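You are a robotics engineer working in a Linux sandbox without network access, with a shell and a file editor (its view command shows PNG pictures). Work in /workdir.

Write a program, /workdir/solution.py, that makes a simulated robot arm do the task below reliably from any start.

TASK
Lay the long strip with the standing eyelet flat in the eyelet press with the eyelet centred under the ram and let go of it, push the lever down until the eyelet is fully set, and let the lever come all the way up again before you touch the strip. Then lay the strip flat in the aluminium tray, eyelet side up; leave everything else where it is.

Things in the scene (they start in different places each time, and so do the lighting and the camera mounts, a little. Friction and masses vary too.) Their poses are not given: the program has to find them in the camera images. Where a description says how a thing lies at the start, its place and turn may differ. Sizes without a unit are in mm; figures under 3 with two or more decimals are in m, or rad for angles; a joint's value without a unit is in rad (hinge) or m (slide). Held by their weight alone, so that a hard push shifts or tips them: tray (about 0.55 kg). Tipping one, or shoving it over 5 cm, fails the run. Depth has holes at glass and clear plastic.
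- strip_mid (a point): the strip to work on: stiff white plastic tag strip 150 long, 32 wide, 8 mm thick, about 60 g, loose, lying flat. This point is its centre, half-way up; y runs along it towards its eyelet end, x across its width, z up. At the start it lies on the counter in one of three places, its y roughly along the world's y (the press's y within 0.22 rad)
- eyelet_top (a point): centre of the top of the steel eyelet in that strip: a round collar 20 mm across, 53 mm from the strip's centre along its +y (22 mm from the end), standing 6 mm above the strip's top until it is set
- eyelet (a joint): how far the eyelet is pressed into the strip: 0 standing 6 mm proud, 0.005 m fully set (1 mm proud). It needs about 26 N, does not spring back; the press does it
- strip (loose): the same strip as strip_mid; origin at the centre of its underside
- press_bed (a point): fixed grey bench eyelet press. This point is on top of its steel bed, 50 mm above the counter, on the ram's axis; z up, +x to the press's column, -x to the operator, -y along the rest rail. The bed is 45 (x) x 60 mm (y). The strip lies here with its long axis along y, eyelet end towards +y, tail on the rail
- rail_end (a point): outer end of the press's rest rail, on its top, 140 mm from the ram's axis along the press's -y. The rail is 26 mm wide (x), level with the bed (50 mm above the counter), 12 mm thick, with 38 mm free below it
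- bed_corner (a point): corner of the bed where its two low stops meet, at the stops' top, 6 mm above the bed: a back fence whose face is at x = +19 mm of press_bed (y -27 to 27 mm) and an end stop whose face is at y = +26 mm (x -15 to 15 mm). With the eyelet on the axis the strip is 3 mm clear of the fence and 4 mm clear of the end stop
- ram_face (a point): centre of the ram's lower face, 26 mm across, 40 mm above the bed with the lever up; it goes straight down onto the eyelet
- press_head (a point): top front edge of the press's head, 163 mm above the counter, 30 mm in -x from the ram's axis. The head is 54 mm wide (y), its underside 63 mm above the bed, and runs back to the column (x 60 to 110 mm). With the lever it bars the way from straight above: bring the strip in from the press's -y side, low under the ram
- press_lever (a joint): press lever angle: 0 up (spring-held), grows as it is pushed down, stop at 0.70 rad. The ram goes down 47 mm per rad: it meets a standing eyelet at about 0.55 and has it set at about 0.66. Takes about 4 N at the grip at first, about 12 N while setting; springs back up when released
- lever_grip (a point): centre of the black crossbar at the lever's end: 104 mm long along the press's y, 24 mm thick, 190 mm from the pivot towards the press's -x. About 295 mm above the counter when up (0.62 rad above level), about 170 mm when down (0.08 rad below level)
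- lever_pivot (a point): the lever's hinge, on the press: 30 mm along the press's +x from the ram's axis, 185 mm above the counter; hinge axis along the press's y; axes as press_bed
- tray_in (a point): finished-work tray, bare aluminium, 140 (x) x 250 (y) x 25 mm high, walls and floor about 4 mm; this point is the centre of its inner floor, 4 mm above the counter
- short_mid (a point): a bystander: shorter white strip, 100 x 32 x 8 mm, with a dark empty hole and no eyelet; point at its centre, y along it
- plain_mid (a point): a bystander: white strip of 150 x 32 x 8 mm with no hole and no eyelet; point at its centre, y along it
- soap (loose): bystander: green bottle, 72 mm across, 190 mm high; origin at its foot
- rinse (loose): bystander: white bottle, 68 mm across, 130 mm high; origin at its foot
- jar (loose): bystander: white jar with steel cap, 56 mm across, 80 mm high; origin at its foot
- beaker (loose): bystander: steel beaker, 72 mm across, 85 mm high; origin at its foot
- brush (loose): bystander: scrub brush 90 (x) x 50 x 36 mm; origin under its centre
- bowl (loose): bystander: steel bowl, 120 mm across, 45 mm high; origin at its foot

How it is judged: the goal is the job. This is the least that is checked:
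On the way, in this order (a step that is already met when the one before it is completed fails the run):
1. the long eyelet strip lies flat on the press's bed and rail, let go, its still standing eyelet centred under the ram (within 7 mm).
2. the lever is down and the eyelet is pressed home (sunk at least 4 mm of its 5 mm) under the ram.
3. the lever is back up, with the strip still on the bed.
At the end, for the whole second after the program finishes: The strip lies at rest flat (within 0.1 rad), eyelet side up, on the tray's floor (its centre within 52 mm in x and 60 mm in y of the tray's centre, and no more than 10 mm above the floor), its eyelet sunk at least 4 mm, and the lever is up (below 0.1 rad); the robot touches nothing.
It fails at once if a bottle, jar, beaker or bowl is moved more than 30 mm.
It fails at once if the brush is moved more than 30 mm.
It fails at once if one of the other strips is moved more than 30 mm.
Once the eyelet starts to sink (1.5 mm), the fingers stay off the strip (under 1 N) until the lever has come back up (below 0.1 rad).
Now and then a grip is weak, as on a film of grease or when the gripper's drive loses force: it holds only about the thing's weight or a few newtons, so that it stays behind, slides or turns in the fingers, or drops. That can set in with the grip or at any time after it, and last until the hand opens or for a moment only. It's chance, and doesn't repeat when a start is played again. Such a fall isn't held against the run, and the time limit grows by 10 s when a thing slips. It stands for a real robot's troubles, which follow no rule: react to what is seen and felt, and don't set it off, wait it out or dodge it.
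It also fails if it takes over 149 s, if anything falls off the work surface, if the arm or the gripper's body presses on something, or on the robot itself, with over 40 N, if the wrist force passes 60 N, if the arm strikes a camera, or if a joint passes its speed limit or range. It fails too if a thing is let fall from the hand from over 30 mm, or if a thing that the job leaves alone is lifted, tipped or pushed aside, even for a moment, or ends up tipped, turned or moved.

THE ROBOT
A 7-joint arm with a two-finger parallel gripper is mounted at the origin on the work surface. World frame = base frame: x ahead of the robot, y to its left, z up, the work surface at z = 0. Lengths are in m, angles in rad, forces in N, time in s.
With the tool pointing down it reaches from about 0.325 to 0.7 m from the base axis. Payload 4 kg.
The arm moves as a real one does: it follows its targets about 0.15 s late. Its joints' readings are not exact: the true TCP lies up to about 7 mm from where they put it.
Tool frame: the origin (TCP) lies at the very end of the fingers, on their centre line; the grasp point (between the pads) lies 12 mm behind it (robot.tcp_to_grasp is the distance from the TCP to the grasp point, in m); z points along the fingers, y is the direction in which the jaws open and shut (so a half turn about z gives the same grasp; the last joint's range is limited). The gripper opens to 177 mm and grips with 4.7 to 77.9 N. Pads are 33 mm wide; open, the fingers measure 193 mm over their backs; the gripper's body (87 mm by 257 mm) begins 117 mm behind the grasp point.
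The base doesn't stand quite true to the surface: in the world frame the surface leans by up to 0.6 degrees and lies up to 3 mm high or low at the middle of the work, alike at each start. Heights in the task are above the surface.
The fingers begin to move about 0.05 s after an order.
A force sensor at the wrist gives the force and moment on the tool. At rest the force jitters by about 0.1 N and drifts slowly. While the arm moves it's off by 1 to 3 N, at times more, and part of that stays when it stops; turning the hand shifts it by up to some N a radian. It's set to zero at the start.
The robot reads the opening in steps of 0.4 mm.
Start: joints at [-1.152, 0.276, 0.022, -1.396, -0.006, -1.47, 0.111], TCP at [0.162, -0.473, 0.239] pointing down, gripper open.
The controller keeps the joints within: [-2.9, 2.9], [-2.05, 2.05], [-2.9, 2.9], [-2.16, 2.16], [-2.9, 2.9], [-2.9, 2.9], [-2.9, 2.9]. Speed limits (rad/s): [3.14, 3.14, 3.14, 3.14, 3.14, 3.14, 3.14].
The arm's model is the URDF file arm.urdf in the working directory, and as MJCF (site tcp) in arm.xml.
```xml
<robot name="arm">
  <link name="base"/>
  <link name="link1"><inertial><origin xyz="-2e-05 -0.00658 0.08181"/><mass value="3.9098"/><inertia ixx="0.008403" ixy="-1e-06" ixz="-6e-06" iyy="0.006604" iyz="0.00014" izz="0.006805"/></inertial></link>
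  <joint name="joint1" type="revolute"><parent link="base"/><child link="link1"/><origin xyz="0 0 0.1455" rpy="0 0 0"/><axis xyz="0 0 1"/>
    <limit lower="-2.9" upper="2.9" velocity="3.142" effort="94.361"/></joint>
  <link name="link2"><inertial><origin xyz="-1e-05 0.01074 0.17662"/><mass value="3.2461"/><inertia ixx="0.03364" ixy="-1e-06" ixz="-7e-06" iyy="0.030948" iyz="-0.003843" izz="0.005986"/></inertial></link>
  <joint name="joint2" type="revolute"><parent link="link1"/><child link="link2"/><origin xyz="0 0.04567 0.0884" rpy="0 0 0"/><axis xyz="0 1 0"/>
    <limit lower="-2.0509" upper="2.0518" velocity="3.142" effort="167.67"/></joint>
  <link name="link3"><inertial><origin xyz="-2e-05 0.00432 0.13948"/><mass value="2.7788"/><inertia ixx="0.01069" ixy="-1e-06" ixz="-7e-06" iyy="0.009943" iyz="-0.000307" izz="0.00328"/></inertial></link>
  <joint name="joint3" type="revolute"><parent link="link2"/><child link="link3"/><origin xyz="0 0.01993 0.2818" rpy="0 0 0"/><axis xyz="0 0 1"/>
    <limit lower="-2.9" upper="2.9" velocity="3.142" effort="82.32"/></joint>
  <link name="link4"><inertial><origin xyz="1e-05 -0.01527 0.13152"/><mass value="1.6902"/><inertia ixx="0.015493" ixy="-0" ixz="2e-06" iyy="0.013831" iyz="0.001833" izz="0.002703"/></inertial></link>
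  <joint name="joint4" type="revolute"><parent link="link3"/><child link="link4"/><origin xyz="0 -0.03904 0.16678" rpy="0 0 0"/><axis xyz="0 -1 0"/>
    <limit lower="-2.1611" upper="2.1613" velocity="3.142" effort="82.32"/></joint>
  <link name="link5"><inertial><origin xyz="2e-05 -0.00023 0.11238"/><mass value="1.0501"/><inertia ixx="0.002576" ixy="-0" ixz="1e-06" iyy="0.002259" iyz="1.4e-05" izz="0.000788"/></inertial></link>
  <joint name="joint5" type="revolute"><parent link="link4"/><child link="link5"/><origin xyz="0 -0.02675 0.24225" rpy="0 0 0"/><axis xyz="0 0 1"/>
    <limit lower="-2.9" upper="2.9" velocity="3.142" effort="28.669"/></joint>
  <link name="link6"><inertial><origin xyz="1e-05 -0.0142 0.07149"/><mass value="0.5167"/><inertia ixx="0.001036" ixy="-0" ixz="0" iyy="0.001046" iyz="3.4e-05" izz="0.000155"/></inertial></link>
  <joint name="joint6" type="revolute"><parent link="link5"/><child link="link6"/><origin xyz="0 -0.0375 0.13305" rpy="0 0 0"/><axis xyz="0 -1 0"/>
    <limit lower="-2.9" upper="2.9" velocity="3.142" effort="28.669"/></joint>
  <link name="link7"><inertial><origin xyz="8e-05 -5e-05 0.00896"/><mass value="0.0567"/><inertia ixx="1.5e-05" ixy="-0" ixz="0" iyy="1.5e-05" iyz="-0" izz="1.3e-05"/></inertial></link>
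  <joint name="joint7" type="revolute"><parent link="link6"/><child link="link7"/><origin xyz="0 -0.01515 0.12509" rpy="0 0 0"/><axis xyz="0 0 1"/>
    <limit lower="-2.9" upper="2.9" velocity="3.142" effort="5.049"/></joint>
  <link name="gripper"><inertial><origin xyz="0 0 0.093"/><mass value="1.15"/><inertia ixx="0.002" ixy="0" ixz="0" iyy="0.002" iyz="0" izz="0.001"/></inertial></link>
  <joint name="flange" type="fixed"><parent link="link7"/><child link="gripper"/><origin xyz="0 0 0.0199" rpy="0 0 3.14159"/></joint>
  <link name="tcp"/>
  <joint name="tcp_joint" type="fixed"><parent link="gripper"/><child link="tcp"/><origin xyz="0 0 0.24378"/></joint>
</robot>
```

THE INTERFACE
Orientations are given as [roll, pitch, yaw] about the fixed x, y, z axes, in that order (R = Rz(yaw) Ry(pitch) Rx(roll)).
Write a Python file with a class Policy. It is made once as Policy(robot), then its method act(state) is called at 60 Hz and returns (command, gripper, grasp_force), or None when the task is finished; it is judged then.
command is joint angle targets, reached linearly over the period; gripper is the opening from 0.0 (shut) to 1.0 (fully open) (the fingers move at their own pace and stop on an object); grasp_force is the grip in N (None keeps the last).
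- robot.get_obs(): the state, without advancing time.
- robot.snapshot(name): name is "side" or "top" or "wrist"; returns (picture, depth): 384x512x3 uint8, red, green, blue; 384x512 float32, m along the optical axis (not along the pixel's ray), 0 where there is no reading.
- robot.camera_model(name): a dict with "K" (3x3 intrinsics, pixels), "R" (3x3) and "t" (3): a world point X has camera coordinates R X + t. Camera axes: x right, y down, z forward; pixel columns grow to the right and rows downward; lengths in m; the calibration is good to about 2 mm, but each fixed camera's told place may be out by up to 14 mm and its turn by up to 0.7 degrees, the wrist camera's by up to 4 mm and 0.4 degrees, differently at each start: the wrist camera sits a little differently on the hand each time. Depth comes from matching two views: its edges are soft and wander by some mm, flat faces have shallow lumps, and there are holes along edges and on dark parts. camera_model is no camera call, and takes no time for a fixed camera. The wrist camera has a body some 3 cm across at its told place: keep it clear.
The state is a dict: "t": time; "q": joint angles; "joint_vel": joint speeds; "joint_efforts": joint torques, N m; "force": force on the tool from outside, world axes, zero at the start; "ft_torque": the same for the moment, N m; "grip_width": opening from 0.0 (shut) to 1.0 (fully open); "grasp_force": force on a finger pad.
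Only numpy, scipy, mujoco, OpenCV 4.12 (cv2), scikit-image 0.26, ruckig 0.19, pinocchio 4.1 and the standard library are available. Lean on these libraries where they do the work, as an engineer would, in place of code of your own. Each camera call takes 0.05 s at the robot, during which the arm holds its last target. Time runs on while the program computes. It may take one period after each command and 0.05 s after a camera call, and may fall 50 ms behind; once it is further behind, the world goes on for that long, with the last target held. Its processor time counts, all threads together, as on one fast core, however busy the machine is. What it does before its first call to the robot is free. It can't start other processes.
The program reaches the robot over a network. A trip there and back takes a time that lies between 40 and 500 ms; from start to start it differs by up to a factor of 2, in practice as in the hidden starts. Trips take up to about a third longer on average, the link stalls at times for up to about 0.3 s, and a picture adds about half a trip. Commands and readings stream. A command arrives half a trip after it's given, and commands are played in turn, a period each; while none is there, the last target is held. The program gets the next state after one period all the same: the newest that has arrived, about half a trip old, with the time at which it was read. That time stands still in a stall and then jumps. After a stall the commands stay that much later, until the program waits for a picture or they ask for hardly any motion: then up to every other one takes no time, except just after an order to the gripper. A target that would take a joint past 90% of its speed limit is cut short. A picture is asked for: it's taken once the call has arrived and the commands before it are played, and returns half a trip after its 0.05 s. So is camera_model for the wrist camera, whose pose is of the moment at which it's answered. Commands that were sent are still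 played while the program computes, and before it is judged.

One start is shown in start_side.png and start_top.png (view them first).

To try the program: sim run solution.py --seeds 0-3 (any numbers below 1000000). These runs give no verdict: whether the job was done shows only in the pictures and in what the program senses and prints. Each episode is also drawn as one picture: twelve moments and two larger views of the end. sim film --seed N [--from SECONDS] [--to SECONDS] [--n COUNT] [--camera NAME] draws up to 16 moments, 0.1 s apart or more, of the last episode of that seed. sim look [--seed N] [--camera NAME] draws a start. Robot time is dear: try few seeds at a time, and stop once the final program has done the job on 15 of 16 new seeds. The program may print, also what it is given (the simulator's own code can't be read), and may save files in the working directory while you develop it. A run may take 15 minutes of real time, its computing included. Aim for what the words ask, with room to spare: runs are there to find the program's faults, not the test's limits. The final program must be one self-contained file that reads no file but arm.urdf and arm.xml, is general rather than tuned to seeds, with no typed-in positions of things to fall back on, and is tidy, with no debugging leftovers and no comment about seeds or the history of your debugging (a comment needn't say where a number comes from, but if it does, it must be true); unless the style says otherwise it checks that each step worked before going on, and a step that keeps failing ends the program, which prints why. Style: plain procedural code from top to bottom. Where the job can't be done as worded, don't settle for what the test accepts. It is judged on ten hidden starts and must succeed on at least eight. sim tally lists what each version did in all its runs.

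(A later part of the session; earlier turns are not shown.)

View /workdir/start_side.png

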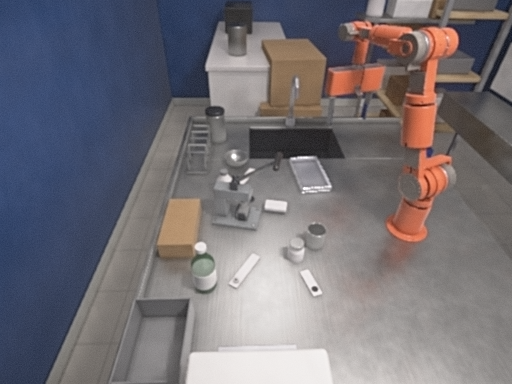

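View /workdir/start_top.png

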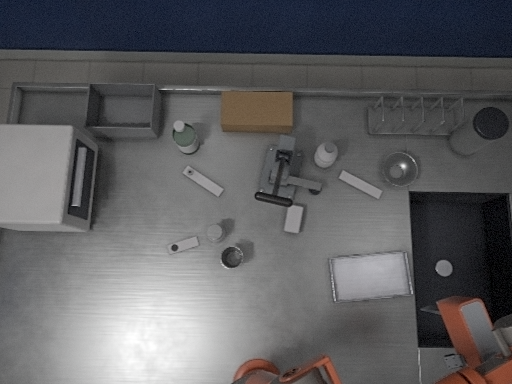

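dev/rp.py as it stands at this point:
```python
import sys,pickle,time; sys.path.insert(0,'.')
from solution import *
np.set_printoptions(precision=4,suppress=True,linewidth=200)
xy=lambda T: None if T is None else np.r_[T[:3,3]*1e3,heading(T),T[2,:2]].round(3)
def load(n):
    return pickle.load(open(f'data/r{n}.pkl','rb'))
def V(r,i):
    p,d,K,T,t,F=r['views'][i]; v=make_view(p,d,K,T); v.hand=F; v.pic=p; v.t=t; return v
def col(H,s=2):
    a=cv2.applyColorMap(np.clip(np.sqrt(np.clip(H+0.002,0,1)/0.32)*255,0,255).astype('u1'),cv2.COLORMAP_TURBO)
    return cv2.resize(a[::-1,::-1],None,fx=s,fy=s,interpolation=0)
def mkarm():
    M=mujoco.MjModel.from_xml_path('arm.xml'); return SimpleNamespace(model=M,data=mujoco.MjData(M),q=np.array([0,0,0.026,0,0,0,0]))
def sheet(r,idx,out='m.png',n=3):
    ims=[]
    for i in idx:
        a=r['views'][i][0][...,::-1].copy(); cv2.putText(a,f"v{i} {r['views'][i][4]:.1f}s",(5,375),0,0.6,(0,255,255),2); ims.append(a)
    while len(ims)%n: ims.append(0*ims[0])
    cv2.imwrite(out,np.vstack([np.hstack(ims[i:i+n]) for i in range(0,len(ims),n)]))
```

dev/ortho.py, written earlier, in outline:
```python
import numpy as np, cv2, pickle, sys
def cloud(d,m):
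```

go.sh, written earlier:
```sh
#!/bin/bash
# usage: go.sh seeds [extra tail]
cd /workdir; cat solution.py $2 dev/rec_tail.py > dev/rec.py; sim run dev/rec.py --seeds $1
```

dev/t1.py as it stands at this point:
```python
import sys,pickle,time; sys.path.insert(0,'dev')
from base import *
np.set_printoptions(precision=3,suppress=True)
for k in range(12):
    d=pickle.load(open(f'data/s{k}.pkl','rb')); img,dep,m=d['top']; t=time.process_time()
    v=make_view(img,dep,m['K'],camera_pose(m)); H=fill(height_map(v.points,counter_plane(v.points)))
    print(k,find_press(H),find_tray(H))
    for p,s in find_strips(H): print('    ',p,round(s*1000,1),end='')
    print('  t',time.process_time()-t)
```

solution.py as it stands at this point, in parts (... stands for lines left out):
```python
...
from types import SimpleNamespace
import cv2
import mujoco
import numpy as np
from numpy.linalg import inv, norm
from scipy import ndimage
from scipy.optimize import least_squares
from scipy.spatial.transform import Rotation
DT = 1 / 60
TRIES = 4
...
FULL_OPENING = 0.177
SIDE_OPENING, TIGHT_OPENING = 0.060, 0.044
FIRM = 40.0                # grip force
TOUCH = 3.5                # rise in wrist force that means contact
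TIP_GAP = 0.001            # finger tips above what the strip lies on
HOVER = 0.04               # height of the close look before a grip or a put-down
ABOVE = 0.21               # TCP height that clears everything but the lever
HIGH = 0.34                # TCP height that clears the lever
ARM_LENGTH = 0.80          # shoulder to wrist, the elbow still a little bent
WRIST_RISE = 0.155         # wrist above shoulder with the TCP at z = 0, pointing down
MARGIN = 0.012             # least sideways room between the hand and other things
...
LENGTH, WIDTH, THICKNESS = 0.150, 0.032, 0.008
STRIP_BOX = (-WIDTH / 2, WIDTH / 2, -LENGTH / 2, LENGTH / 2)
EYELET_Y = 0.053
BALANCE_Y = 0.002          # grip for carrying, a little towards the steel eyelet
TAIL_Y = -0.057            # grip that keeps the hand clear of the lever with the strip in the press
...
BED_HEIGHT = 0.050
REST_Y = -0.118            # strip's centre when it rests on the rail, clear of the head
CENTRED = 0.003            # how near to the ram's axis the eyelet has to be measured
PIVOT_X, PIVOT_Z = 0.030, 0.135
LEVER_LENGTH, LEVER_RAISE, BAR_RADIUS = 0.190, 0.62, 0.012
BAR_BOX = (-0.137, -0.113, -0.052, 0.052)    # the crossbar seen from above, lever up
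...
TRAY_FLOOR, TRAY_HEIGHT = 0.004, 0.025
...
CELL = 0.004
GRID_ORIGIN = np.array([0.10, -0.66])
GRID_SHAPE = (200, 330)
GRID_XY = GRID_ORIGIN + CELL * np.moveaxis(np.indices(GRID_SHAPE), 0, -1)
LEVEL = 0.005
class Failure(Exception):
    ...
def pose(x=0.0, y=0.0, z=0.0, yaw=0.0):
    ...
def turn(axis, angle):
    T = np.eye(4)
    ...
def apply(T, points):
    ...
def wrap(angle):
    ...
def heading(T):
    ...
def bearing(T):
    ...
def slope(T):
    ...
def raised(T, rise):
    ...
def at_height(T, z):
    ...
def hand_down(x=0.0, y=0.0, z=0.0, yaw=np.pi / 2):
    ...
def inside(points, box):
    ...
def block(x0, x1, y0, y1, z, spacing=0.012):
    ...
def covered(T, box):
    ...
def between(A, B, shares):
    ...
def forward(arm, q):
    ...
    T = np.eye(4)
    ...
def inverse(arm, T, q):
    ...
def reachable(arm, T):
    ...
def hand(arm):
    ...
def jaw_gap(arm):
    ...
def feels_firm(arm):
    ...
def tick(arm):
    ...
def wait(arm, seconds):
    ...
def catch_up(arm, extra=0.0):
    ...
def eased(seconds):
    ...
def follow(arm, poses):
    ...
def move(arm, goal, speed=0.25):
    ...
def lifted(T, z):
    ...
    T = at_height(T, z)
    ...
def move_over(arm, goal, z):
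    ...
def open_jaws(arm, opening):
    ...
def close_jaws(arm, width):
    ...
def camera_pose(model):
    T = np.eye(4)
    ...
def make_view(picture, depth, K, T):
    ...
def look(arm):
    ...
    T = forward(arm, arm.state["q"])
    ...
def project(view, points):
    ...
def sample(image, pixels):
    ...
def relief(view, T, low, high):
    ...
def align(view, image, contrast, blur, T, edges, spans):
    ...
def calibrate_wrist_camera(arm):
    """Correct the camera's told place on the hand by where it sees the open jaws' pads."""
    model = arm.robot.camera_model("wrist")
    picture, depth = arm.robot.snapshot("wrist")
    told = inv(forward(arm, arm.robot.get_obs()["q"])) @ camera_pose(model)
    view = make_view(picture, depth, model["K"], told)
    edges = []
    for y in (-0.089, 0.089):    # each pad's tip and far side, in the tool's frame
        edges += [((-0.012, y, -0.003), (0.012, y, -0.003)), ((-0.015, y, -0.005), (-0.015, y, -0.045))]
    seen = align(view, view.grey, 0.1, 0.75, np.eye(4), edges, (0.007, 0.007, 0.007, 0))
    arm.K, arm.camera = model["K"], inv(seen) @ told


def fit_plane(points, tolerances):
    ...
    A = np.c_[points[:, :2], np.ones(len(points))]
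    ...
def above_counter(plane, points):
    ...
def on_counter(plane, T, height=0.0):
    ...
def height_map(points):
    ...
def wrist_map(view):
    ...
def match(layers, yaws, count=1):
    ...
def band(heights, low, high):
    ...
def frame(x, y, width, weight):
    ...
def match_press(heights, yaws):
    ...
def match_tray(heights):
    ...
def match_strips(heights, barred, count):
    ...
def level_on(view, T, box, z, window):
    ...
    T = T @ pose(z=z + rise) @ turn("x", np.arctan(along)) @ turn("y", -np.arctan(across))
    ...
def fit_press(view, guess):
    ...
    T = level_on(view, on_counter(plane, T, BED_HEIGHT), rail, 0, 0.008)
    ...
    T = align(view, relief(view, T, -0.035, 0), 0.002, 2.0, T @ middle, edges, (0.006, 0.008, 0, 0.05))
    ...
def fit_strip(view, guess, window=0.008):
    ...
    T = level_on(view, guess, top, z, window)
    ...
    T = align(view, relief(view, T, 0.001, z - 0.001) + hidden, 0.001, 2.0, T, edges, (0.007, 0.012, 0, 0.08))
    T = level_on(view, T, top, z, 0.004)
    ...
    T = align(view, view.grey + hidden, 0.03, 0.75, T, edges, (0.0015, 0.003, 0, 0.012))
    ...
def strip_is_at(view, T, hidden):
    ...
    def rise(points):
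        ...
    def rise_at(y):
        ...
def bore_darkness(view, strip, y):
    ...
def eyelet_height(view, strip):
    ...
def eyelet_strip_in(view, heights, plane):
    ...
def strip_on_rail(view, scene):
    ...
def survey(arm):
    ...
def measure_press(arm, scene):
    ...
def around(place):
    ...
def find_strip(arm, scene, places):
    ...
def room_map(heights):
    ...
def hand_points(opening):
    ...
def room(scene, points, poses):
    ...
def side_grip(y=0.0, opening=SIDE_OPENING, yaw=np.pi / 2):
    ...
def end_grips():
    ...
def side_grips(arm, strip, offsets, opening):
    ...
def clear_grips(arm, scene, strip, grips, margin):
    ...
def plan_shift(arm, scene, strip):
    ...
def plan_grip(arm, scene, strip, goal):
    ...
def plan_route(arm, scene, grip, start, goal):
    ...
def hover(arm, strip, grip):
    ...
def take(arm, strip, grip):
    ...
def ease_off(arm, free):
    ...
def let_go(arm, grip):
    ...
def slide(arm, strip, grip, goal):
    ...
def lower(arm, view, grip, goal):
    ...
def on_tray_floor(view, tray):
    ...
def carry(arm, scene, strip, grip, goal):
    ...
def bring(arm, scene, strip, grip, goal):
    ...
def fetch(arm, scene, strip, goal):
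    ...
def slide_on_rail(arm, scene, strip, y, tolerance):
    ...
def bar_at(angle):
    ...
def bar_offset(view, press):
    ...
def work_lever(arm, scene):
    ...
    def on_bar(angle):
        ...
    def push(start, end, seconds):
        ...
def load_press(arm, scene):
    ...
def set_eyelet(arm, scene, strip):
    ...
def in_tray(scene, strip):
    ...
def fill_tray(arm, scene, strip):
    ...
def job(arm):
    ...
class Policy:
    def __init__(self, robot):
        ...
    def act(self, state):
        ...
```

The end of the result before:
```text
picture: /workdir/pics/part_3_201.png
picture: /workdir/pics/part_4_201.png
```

```bash
cd /workdir; sim film --seed 201 --from 82 --to 104.5 --n 16 --camera wrist
```

View /workdir/pics/part_5_201.png

```text
picture: /workdir/pics/part_5_201.png
```

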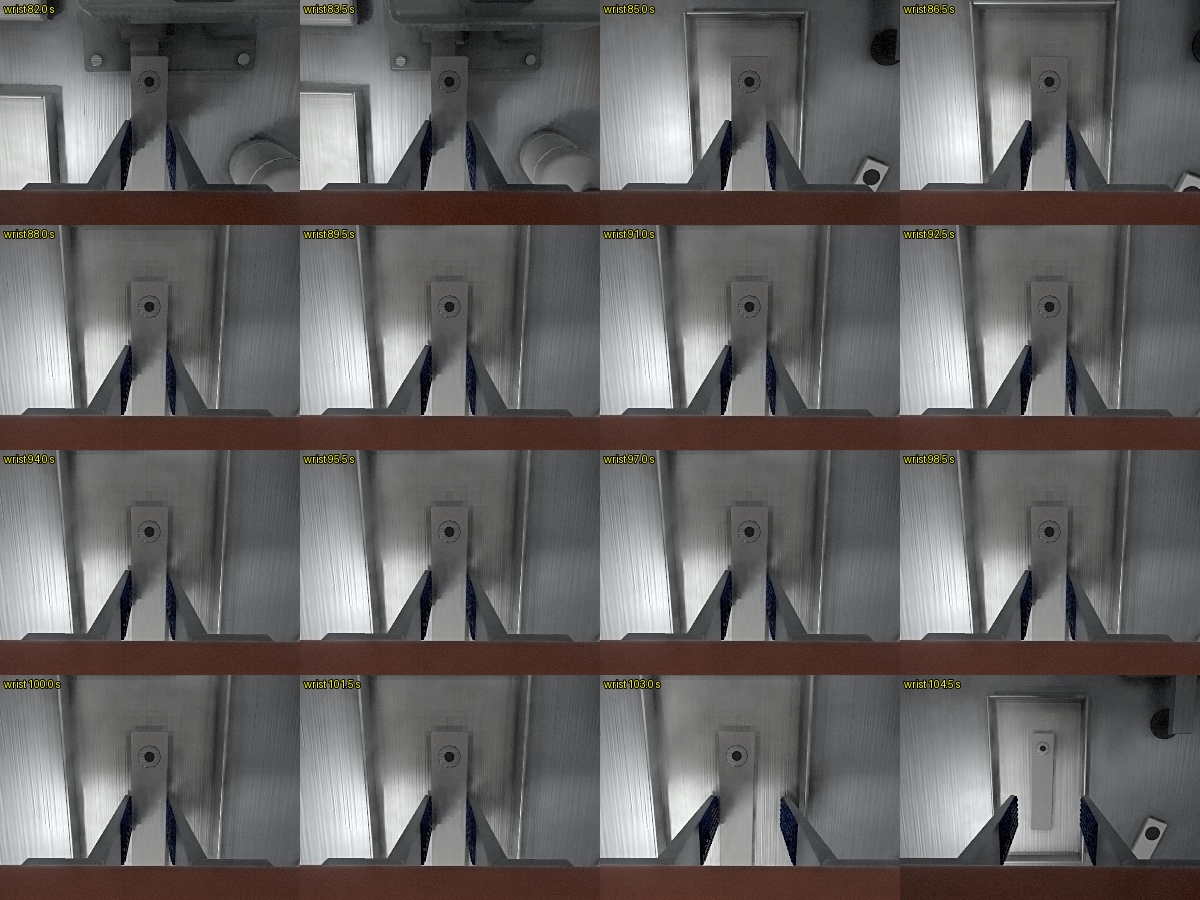

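```bash
cd /workdir; dev/go.sh 201; python - <<'E'
import sys; sys.path.insert(0,'dev')
from rp import *
r=load(17); sc=r['scene']; L=r['log']; arm=mkarm()
i=len(r['views'])-2; v=V(r,i); print(xy(v.hand),xy(sc.tray))
p=apply(inv(sc.tray),v.points); f=inside(p,(-.05,.05,-.08,.08)); print(np.histogram(p[f,2]*1e3,np.arange(-14,16,2)))
print(xy(on_tray_floor(v,sc.tray))); E=v.hand@inv(side_grip(0.002).T); h=fit_strip(v,E,0.025); print(xy(inv(E)@h) if h is not None else None)
for l in L[L[:,0]>v.t][::20][:30]: print(round(l[0],1),xy(forward(arm,l[1:8]))[:3],xy(forward(arm,l[8:15]))[:3],l[15:18].round(1),round(l[18]*177,1))
print(xy(fit_strip(V(r,i+1),raised(sc.tray,0.004))))
E
```

```text
seed 201: ran (104.83 s, 1.49 s of it while the program computed)
  peaks (forces smoothed over 0.04 s; joint_speed as a share of its limit): {'wrist_N': 41.31, 'joint_speed': 0.56}
  printed:
    [6.8-12.4] v3 find_strip [657.638 175.742  -4.805   0.164  -0.      0.006] 
    route 4 0.191 0.06
    [16.8-32.7] v5 carry [ 610.095 -136.417   45.327    0.027   -0.      -0.006] 
    [32.7-43.4] v7 slide_on_rail [610.234 -71.343  45.457   0.043   0.     -0.005] [  1.875 -52.955   0.544   0.016   0.      0.002]
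    the eyelet lies 1.0 mm from the ram's axis
    [43.4-61.6] v9 work_lever None 
    [64.5-76.0] v11 slide_on_rail [ 612.257 -135.489   45.64     0.04    -0.      -0.001] [   2.185 -117.132    0.318    0.014    0.       0.005]
    the eyelet stands 1.0 mm proud
    route 2 0.087 0.0
    [78.1-97.4] v13 carry [ 434.947 -230.462    4.       0.       0.       0.   ] 
    [97.4-102.0] v14 find_strip [ 436.455 -231.99     0.398   -0.03    -0.       0.   ] 
    done: the strip lies in the tray with its eyelet set
    saved 17
seed 201 drawn, picture: /workdir/pics/film_39_201.png
1 run
[ 435.039 -228.3     86.842    1.571    0.      -0.   ] [ 434.947 -230.462    4.       0.       0.       0.   ]
(array([   0,    0,    0,   34, 4415, 4222,  137,   59,   93,   94,   51,   43,   29,   21]), array([-14, -12, -10,  -8,  -6,  -4,  -2,   0,   2,   4,   6,   8,  10,  12,  14]))
[ 434.947 -230.462    0.031    0.       0.       0.   ]
[ 3.347  0.757 -2.91   0.001 -0.    -0.041]
85.1 [ 434.952 -228.459   86.849] [ 435.033 -228.309   86.845] [-0.  -0.2 -0.9] 31.7
85.4 [ 434.95  -228.576   77.152] [ 435.    -228.359   86.839] [ 0.1 -0.1 -0.7] 31.7
85.7 [ 434.946 -228.96    45.533] [ 434.958 -228.348   86.809] [-0.2 -0.2 -0.4] 31.7
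86.1 [ 434.947 -229.208   25.286] [ 435.826 -228.6     81.757] [-0.3  0.1 -0.7] 31.7
86.3 [ 434.947 -229.218   24.455] [ 435.186 -228.395   66.945] [-0.2 -0.2 -0.1] 31.7
86.7 [ 434.947 -229.218   24.455] [ 434.914 -228.815   37.937] [ 0.1 -0.1 -1. ] 31.7
87.0 [ 434.947 -229.218   24.455] [ 434.989 -229.108   25.282] [-0.3 -0.1 -1.1] 31.7
87.4 [ 434.946 -229.218   19.463] [ 435.058 -229.16    24.527] [-0.  -0.4 -0.7] 31.7
87.7 [ 434.947 -229.218   13.453] [ 435.016 -229.139   24.457] [-0.1 -0.1 -0.5] 31.7
88.1 [ 434.947 -229.218   13.453] [ 435.023 -229.189   20.398] [-0.3 -0.4 -0.8] 31.7
88.4 [ 434.947 -229.218   13.453] [ 434.938 -229.148   13.91 ] [ 0.1 -0.3 -0.8] 31.7
88.7 [ 434.947 -229.218   12.576] [ 435.013 -229.175   13.485] [-0.1 -0.4 -0.6] 31.7
89.1 [ 434.947 -229.218   10.452] [ 434.999 -229.169   13.46 ] [-0.1 -0.3 -0.6] 31.7
89.4 [ 434.947 -229.218   10.452] [ 434.905 -229.327   12.836] [ 0.  -0.3 -0.5] 31.7
89.7 [ 434.947 -229.218   10.452] [ 434.848 -229.264   10.65 ] [ 0.2 -0.4 -0.7] 31.7
90.1 [ 434.947 -229.218    8.317] [ 434.878 -229.384   10.485] [ 0.2 -0.4 -0.7] 31.7
90.4 [ 434.947 -229.218    7.452] [ 434.864 -229.377   10.471] [ 0.4 -0.1 -0.9] 31.7
90.7 [ 434.947 -229.218    7.452] [ 434.846 -229.33     8.564] [-0.1 -0.  -0.6] 31.7
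91.0 [ 434.947 -229.218    7.88 ] [ 434.859 -229.39     8.327] [-1.3  1.2  7.9] 31.7
91.4 [ 434.947 -229.218    8.941] [ 434.863 -229.391    8.328] [-1.4  1.1  8.1] 31.7
91.7 [ 434.947 -229.218    8.941] [ 434.862 -229.394    8.33 ] [-1.4  1.1  8.1] 31.7
92.1 [ 434.947 -229.218    9.758] [ 434.852 -229.395    8.323] [-1.3  1.1  8.1] 31.7
92.4 [ 434.947 -229.218   10.43 ] [ 434.859 -229.387    8.327] [-1.4  1.   8.2] 31.7
92.7 [ 434.947 -229.218   10.43 ] [ 434.845 -229.383    8.34 ] [-0.4  0.6  6.8] 31.7
93.0 [ 434.947 -229.218   10.43 ] [ 434.82  -229.344    8.345] [0.3 0.2 5.6] 31.7
93.4 [ 434.947 -229.218   10.43 ] [ 434.836 -229.345    8.351] [ 0.5 -0.1  5.6] 31.7
93.7 [ 434.947 -229.218   10.43 ] [ 434.83  -229.343    8.347] [0.2 0.  6. ] 31.7
94.1 [ 434.947 -229.218   10.43 ] [ 434.831 -229.345    8.348] [0.5 0.1 5.8] 31.7
94.4 [ 434.947 -229.218   10.506] [ 434.83  -229.353    8.352] [0.4 0.  5.9] 31.7
94.7 [ 434.947 -229.218   11.919] [ 434.829 -229.344    8.346] [ 0.4 -0.1  5.9] 31.7
[ 436.431 -231.918    0.399   -0.03    -0.       0.   ]
```

```bash
cd /workdir; cat > dev/t10.py <<'E'
import sys; sys.path.insert(0,'dev')
from rp import *
r=load(17); v=V(r,0); print(r['camera'][:3,3]*1e3); v.T=r['camera']
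a=cv2.resize((255*(v.pic[...,::-1]/255.)**0.7).astype('u1'),None,fx=3,fy=3,interpolation=cv2.INTER_CUBIC)
for y in (-0.089, 0.089):
  for e in [((-0.012, y, -0.003), (0.012, y, -0.003)), ((-0.015, y, -0.005), (-0.015, y, -0.045))]:
      for p in project(v,np.linspace(*np.array(e),12)): cv2.circle(a,tuple(((p+.5)*3-.5).round().astype(int).tolist()),2,(0,0,255),-1)
cv2.imwrite('m.png',a[400:])
for n in range(18):
    r=load(n); print(n,(r['camera'][:3,3]*1e3).round(1))
E
python dev/t10.py
```

View /workdir/m.png

```text
[  69.3734    3.8709 -217.4964]
0 [  71.7    1.1 -221.9]
1 [  71.7    1.1 -221.9]
2 [  71.7    1.1 -221.9]
3 [  71.7   -0.9 -220. ]
4 [  74.    -0.4 -223.9]
5 [  73.7   -0.5 -223. ]
6 [  73.1    3.  -223.6]
7 [  71.3    0.5 -222.4]
8 [  70.4    0.1 -227.2]
9 [  68.4   -0.5 -225.5]
10 [  73.5    3.  -226.2]
11 [  73.5    3.  -226.2]
12 [  72.5    1.5 -223.3]
13 [  73.5    3.  -226.2]
14 [  73.5    3.  -226.2]
15 [  73.2   -0.4 -223.1]
16 [  73.2   -0.4 -223.1]
17 [  69.4    3.9 -217.5]
```

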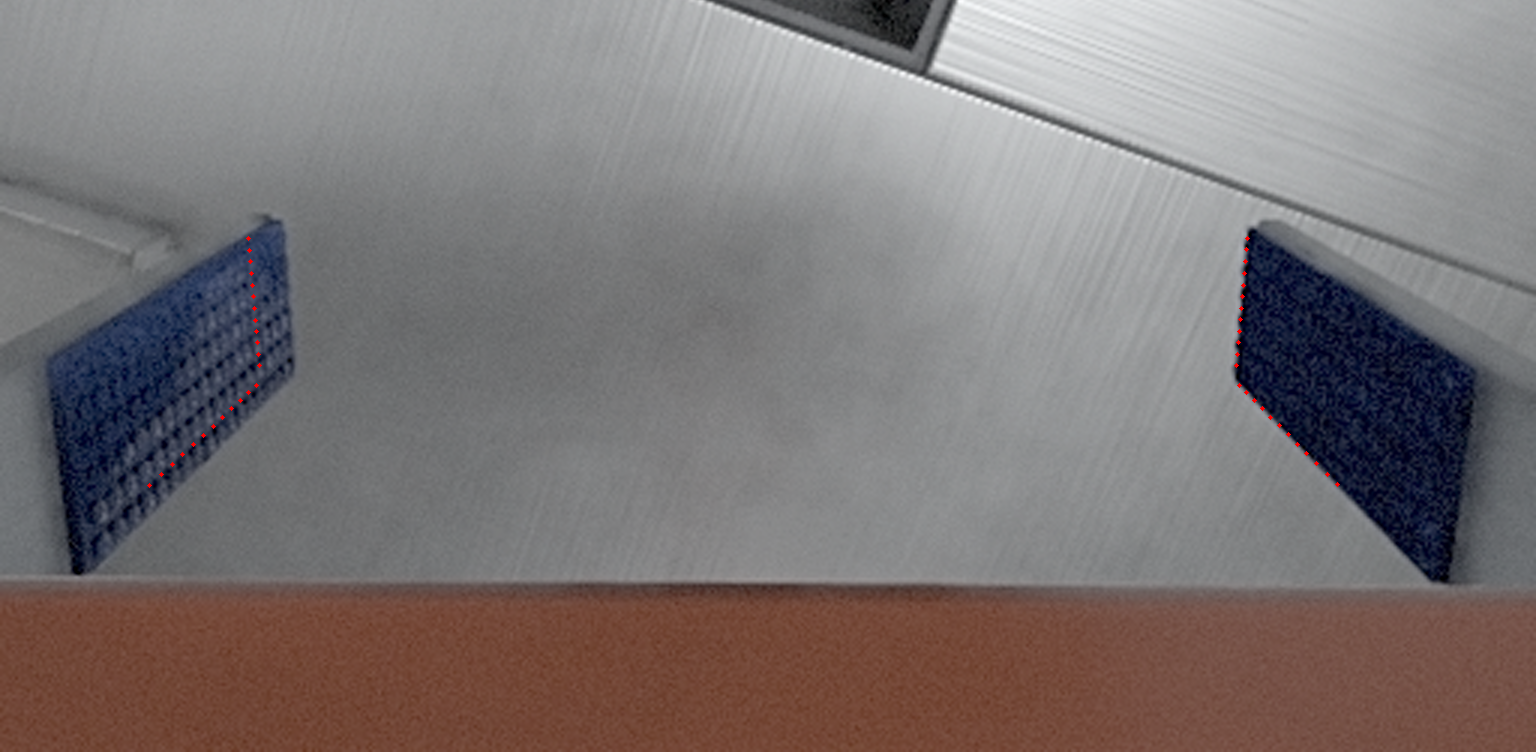

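```bash
cd /workdir; python - <<'E'
s=open('solution.py').read()
def rep(a,b,n=1):
    global s
    assert s.count(a)==n,(s.count(a),a)
    s=s.replace(a,b)
rep('''    seen = align(view, view.grey, 0.1, 0.75, np.eye(4), edges, (0.007, 0.007, 0.007, 0))
''','''    seen = align(view, relief(view, np.eye(4), 0, 0.2), 0.01, 2.0, np.eye(4), edges, (0.007, 0.007, 0.007, 0))
    without_glints = ndimage.grey_opening(view.grey, size=(7, 7))
    seen = align(view, without_glints, 0.1, 0.75, seen, edges, (0.003, 0.002, 0.004, 0))
    points = apply(inv(seen), view.points)
    pads = points[inside(points, (-0.012, 0.012, -0.1, 0.1)) & band(points[:, 2], -0.05, -0.01), 1]
    if not all(abs(np.median(pads[s * pads > 0]) - s * 0.089) < 0.002 for s in (-1, 1)):
        raise Failure("the wrist camera cannot be calibrated on the pads")
''')
open('solution.py','w').write(s)
E
cat > dev/t11.py <<'E'
import sys; sys.path.insert(0,'dev')
from rp import *
import solution
al=solution.align; log=[]
def spy(v,im,c,b,T,e,sp):
    o=al(v,im,c,b,T,e,sp); log.append(o[:3,3]*1e3); return o
solution.align=spy
d0=pickle.load(open('data/s0.pkl','rb'))
class R:
    def __init__(s,p,d): s.p,s.d=p,d
    def camera_model(s,n): return d0['wrist'][2]
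    def snapshot(s,n): return s.p,s.d
    def get_obs(s): return d0['obs']
items=[pickle.load(open(f'data/s{k}.pkl','rb'))['wrist'][:2] for k in range(12)]+[load(n)['views'][0][:2] for n in (15,17)]
import glob
items+=[pickle.load(open(f,'rb'))['wrist'][:2] for f in sorted(glob.glob('data/c*.pkl'))]
out=[]
for p,d in items:
    arm=mkarm(); arm.robot=R(p,d); calibrate_wrist_camera(arm); F=forward(arm,d0['obs']['q'])
    v=make_view(p,d,arm.K,F@arm.camera); P=v.points[(abs(v.points[:,2])<0.03)]; pl=fit_plane(P[::7]-[*F[:2,3],0],(.01,.006,.004,.003))
    Q=apply(inv(F),v.points); pad=Q[inside(Q,(-.012,.012,-.1,.1))&band(Q[:,2],-.05,-.01),1]
    o=np.r_[log[-1],log[-1]-log[-2],pl[2]*1e3,np.median(pad[pad>0])*1e3,np.median(pad[pad<0])*1e3]; out.append(o); print(o.round(1))
print(np.mean(out,0).round(2),np.std(out,0).round(2))
E
python dev/t11.py
```

```text
[ -1.6   1.   -0.4   0.4   0.   -1.8   6.   88.8 -89.1]
[ -1.   -2.6   0.1   0.3  -0.1  -1.1   7.2  88.5 -88.8]
[ -0.8   1.4   1.1   2.3   0.8  -1.2   6.3  88.1 -89.8]
[  0.8   0.1  -1.2   1.1   0.1  -1.5   6.   88.6 -88.9]
[  1.6   0.3   3.9   0.5   0.1  -1.5   5.1  88.9 -89.6]
[  3.6   1.1   2.1   0.7   0.1  -1.2   7.7  88.5 -88.8]
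[  0.4   1.3  -2.2   0.8   0.1  -0.7   4.8  89.1 -89.2]
[  0.2  -0.5  -0.4   0.9   0.2  -1.6   5.7  88.4 -89.5]
[ -0.5  -1.1  -0.4   0.6   0.2  -1.9   5.5  88.9 -89.2]
[  0.8   2.   -0.2   0.4   0.1  -0.8   6.8  88.6 -89.1]
[ -1.4  -2.5   2.8   0.6   0.1  -1.6   7.1  88.7 -88.9]
[ -2.5   1.8   1.9   0.6  -0.1  -0.5   5.6  88.6 -89.2]
[ -1.2   0.8  -0.2   0.5   0.2  -0.5   5.8  88.8 -89.6]
[  0.3  -0.6   1.8   0.3   0.2  -1.9   5.3  89.  -89.1]
[ -0.11   0.17   0.61   0.72   0.15  -1.28   6.06  88.68 -89.2 ] [1.48 1.42 1.64 0.48 0.21 0.47 0.81 0.26 0.3 ]
```

```bash
cd /workdir; cat > dev/grab2.py <<'E'
import pickle, os
class Policy:
    def __init__(s, robot):
        d={'obs':robot.get_obs(),'wrist':robot.snapshot('wrist'),'top':robot.snapshot('top')+(robot.camera_model('top'),)}
        pickle.dump(d,open(f'data/c{d["top"][2]["t"][0]:.6f}.pkl','wb'))
    def act(s,st): return None
E
sim run dev/grab2.py --seeds 300-323 | grep -c ran; python dev/t11.py | tail -25; cat > dev/t12.py <<'E'
import sys,glob; sys.path.insert(0,'dev')
from rp import *
from ortho import ortho
class R:
    def __init__(s,d): s.d=d
    def camera_model(s,n): return s.d[n][2]
    def snapshot(s,n): return s.d[n][:2]
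ims=[]; res=0.003
for f in sorted(glob.glob('data/c*.pkl')):
    d=pickle.load(open(f,'rb')); arm=mkarm(); arm.robot=R(d); sc=survey(arm)
    o=ortho(d['top'][0],d['top'][2],0.008,res=res)[...,::-1].copy(); px=lambda p:(int((0.55-p[1])/res),int((0.85-p[0])/res))
    cv2.polylines(o,[np.array([px(p) for p in apply(sc.tray,[(-.07,-.125,0),(.07,-.125,0),(.07,.125,0),(-.07,.125,0)])])],True,(0,255,0))
    cv2.line(o,px(sc.press[:3,3]),px(apply(sc.press,(0,-.14,0))),(255,0,0),1)
    for k,T in enumerate(sc.places): cv2.putText(o,str(k),px(T[:3,3]),0,0.45,(0,0,255),1)
    ims.append(o)
cv2.imwrite('m.png',np.vstack([np.hstack(ims[i:i+4]) for i in range(0,24,4)]))
E
python dev/t12.py
```

View /workdir/m.png

```text
24
[ -0.7   0.8   1.2   0.8  -0.1  -1.6   6.6  88.8 -88.8]
[  2.8   2.2   0.7   0.8   0.3  -0.9   7.9  88.6 -88.8]
[  3.5  -1.8   2.3   0.7   0.2  -0.8   7.2  88.5 -89. ]
[  0.4   0.5   0.3   0.8   0.3  -1.8   5.3  88.8 -89.3]
[  4.3  -2.6   0.4   1.    0.1  -2.    5.7  88.8 -89.1]
[  3.3   1.1  -1.4   0.3   0.3  -1.2   6.   88.6 -89.2]
[  1.3   1.4   2.6   0.5  -0.1  -2.    4.6  88.7 -89.7]
[  3.7  -0.1  -1.2   0.4   0.1  -0.5   5.   88.7 -89.7]
[ -3.1   0.5   1.1   0.7   0.1  -1.4   6.3  88.7 -89.1]
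[  2.4  -0.6   1.    0.8   0.4  -2.2   7.   88.2 -89.2]
[  0.6   3.1   0.3   0.9   0.4  -1.2   5.8  88.6 -89.5]
[  2.8  -1.1   1.3   0.7   0.2  -0.9   6.2  88.6 -88.9]
[ -2.3  -0.3   1.7   0.8   0.3  -1.4   6.   88.8 -89.1]
[  2.6   1.6   3.    0.6   0.3  -1.3   6.6  88.5 -88.9]
[ -0.7   2.4   0.2   0.8   0.   -1.7   5.5  88.7 -89.3]
[  2.6  -1.6   0.1   0.3   0.1  -0.1   6.8  88.3 -89.2]
[  0.4   2.4   1.6   1.9   0.9  -1.6   4.7  88.1 -90.1]
[  1.9  -4.1  -0.1   0.8   0.1  -1.2   7.4  88.7 -88.8]
[ -1.8   0.1   0.4   0.6   0.4  -1.6   4.8  88.8 -89. ]
[  1.8  -1.   -1.9   1.    0.5  -2.2   6.6  88.4 -89.1]
[ -1.1  -0.3   2.9   0.6  -0.1  -1.3   7.6  88.6 -88.8]
[ -0.7  -1.    1.8   0.8   0.2  -1.4   7.3  88.7 -88.9]
[  1.6  -0.5   4.2   0.4  -0.1  -0.9   5.8  89.2 -89.1]
[  2.8   4.5   1.6   0.4   0.   -1.3   7.3  88.3 -89.1]
[  0.71   0.21   0.86   0.72   0.19  -1.33   6.18  88.64 -89.17] [1.94 1.74 1.51 0.38 0.22 0.49 0.9  0.24 0.31]
```

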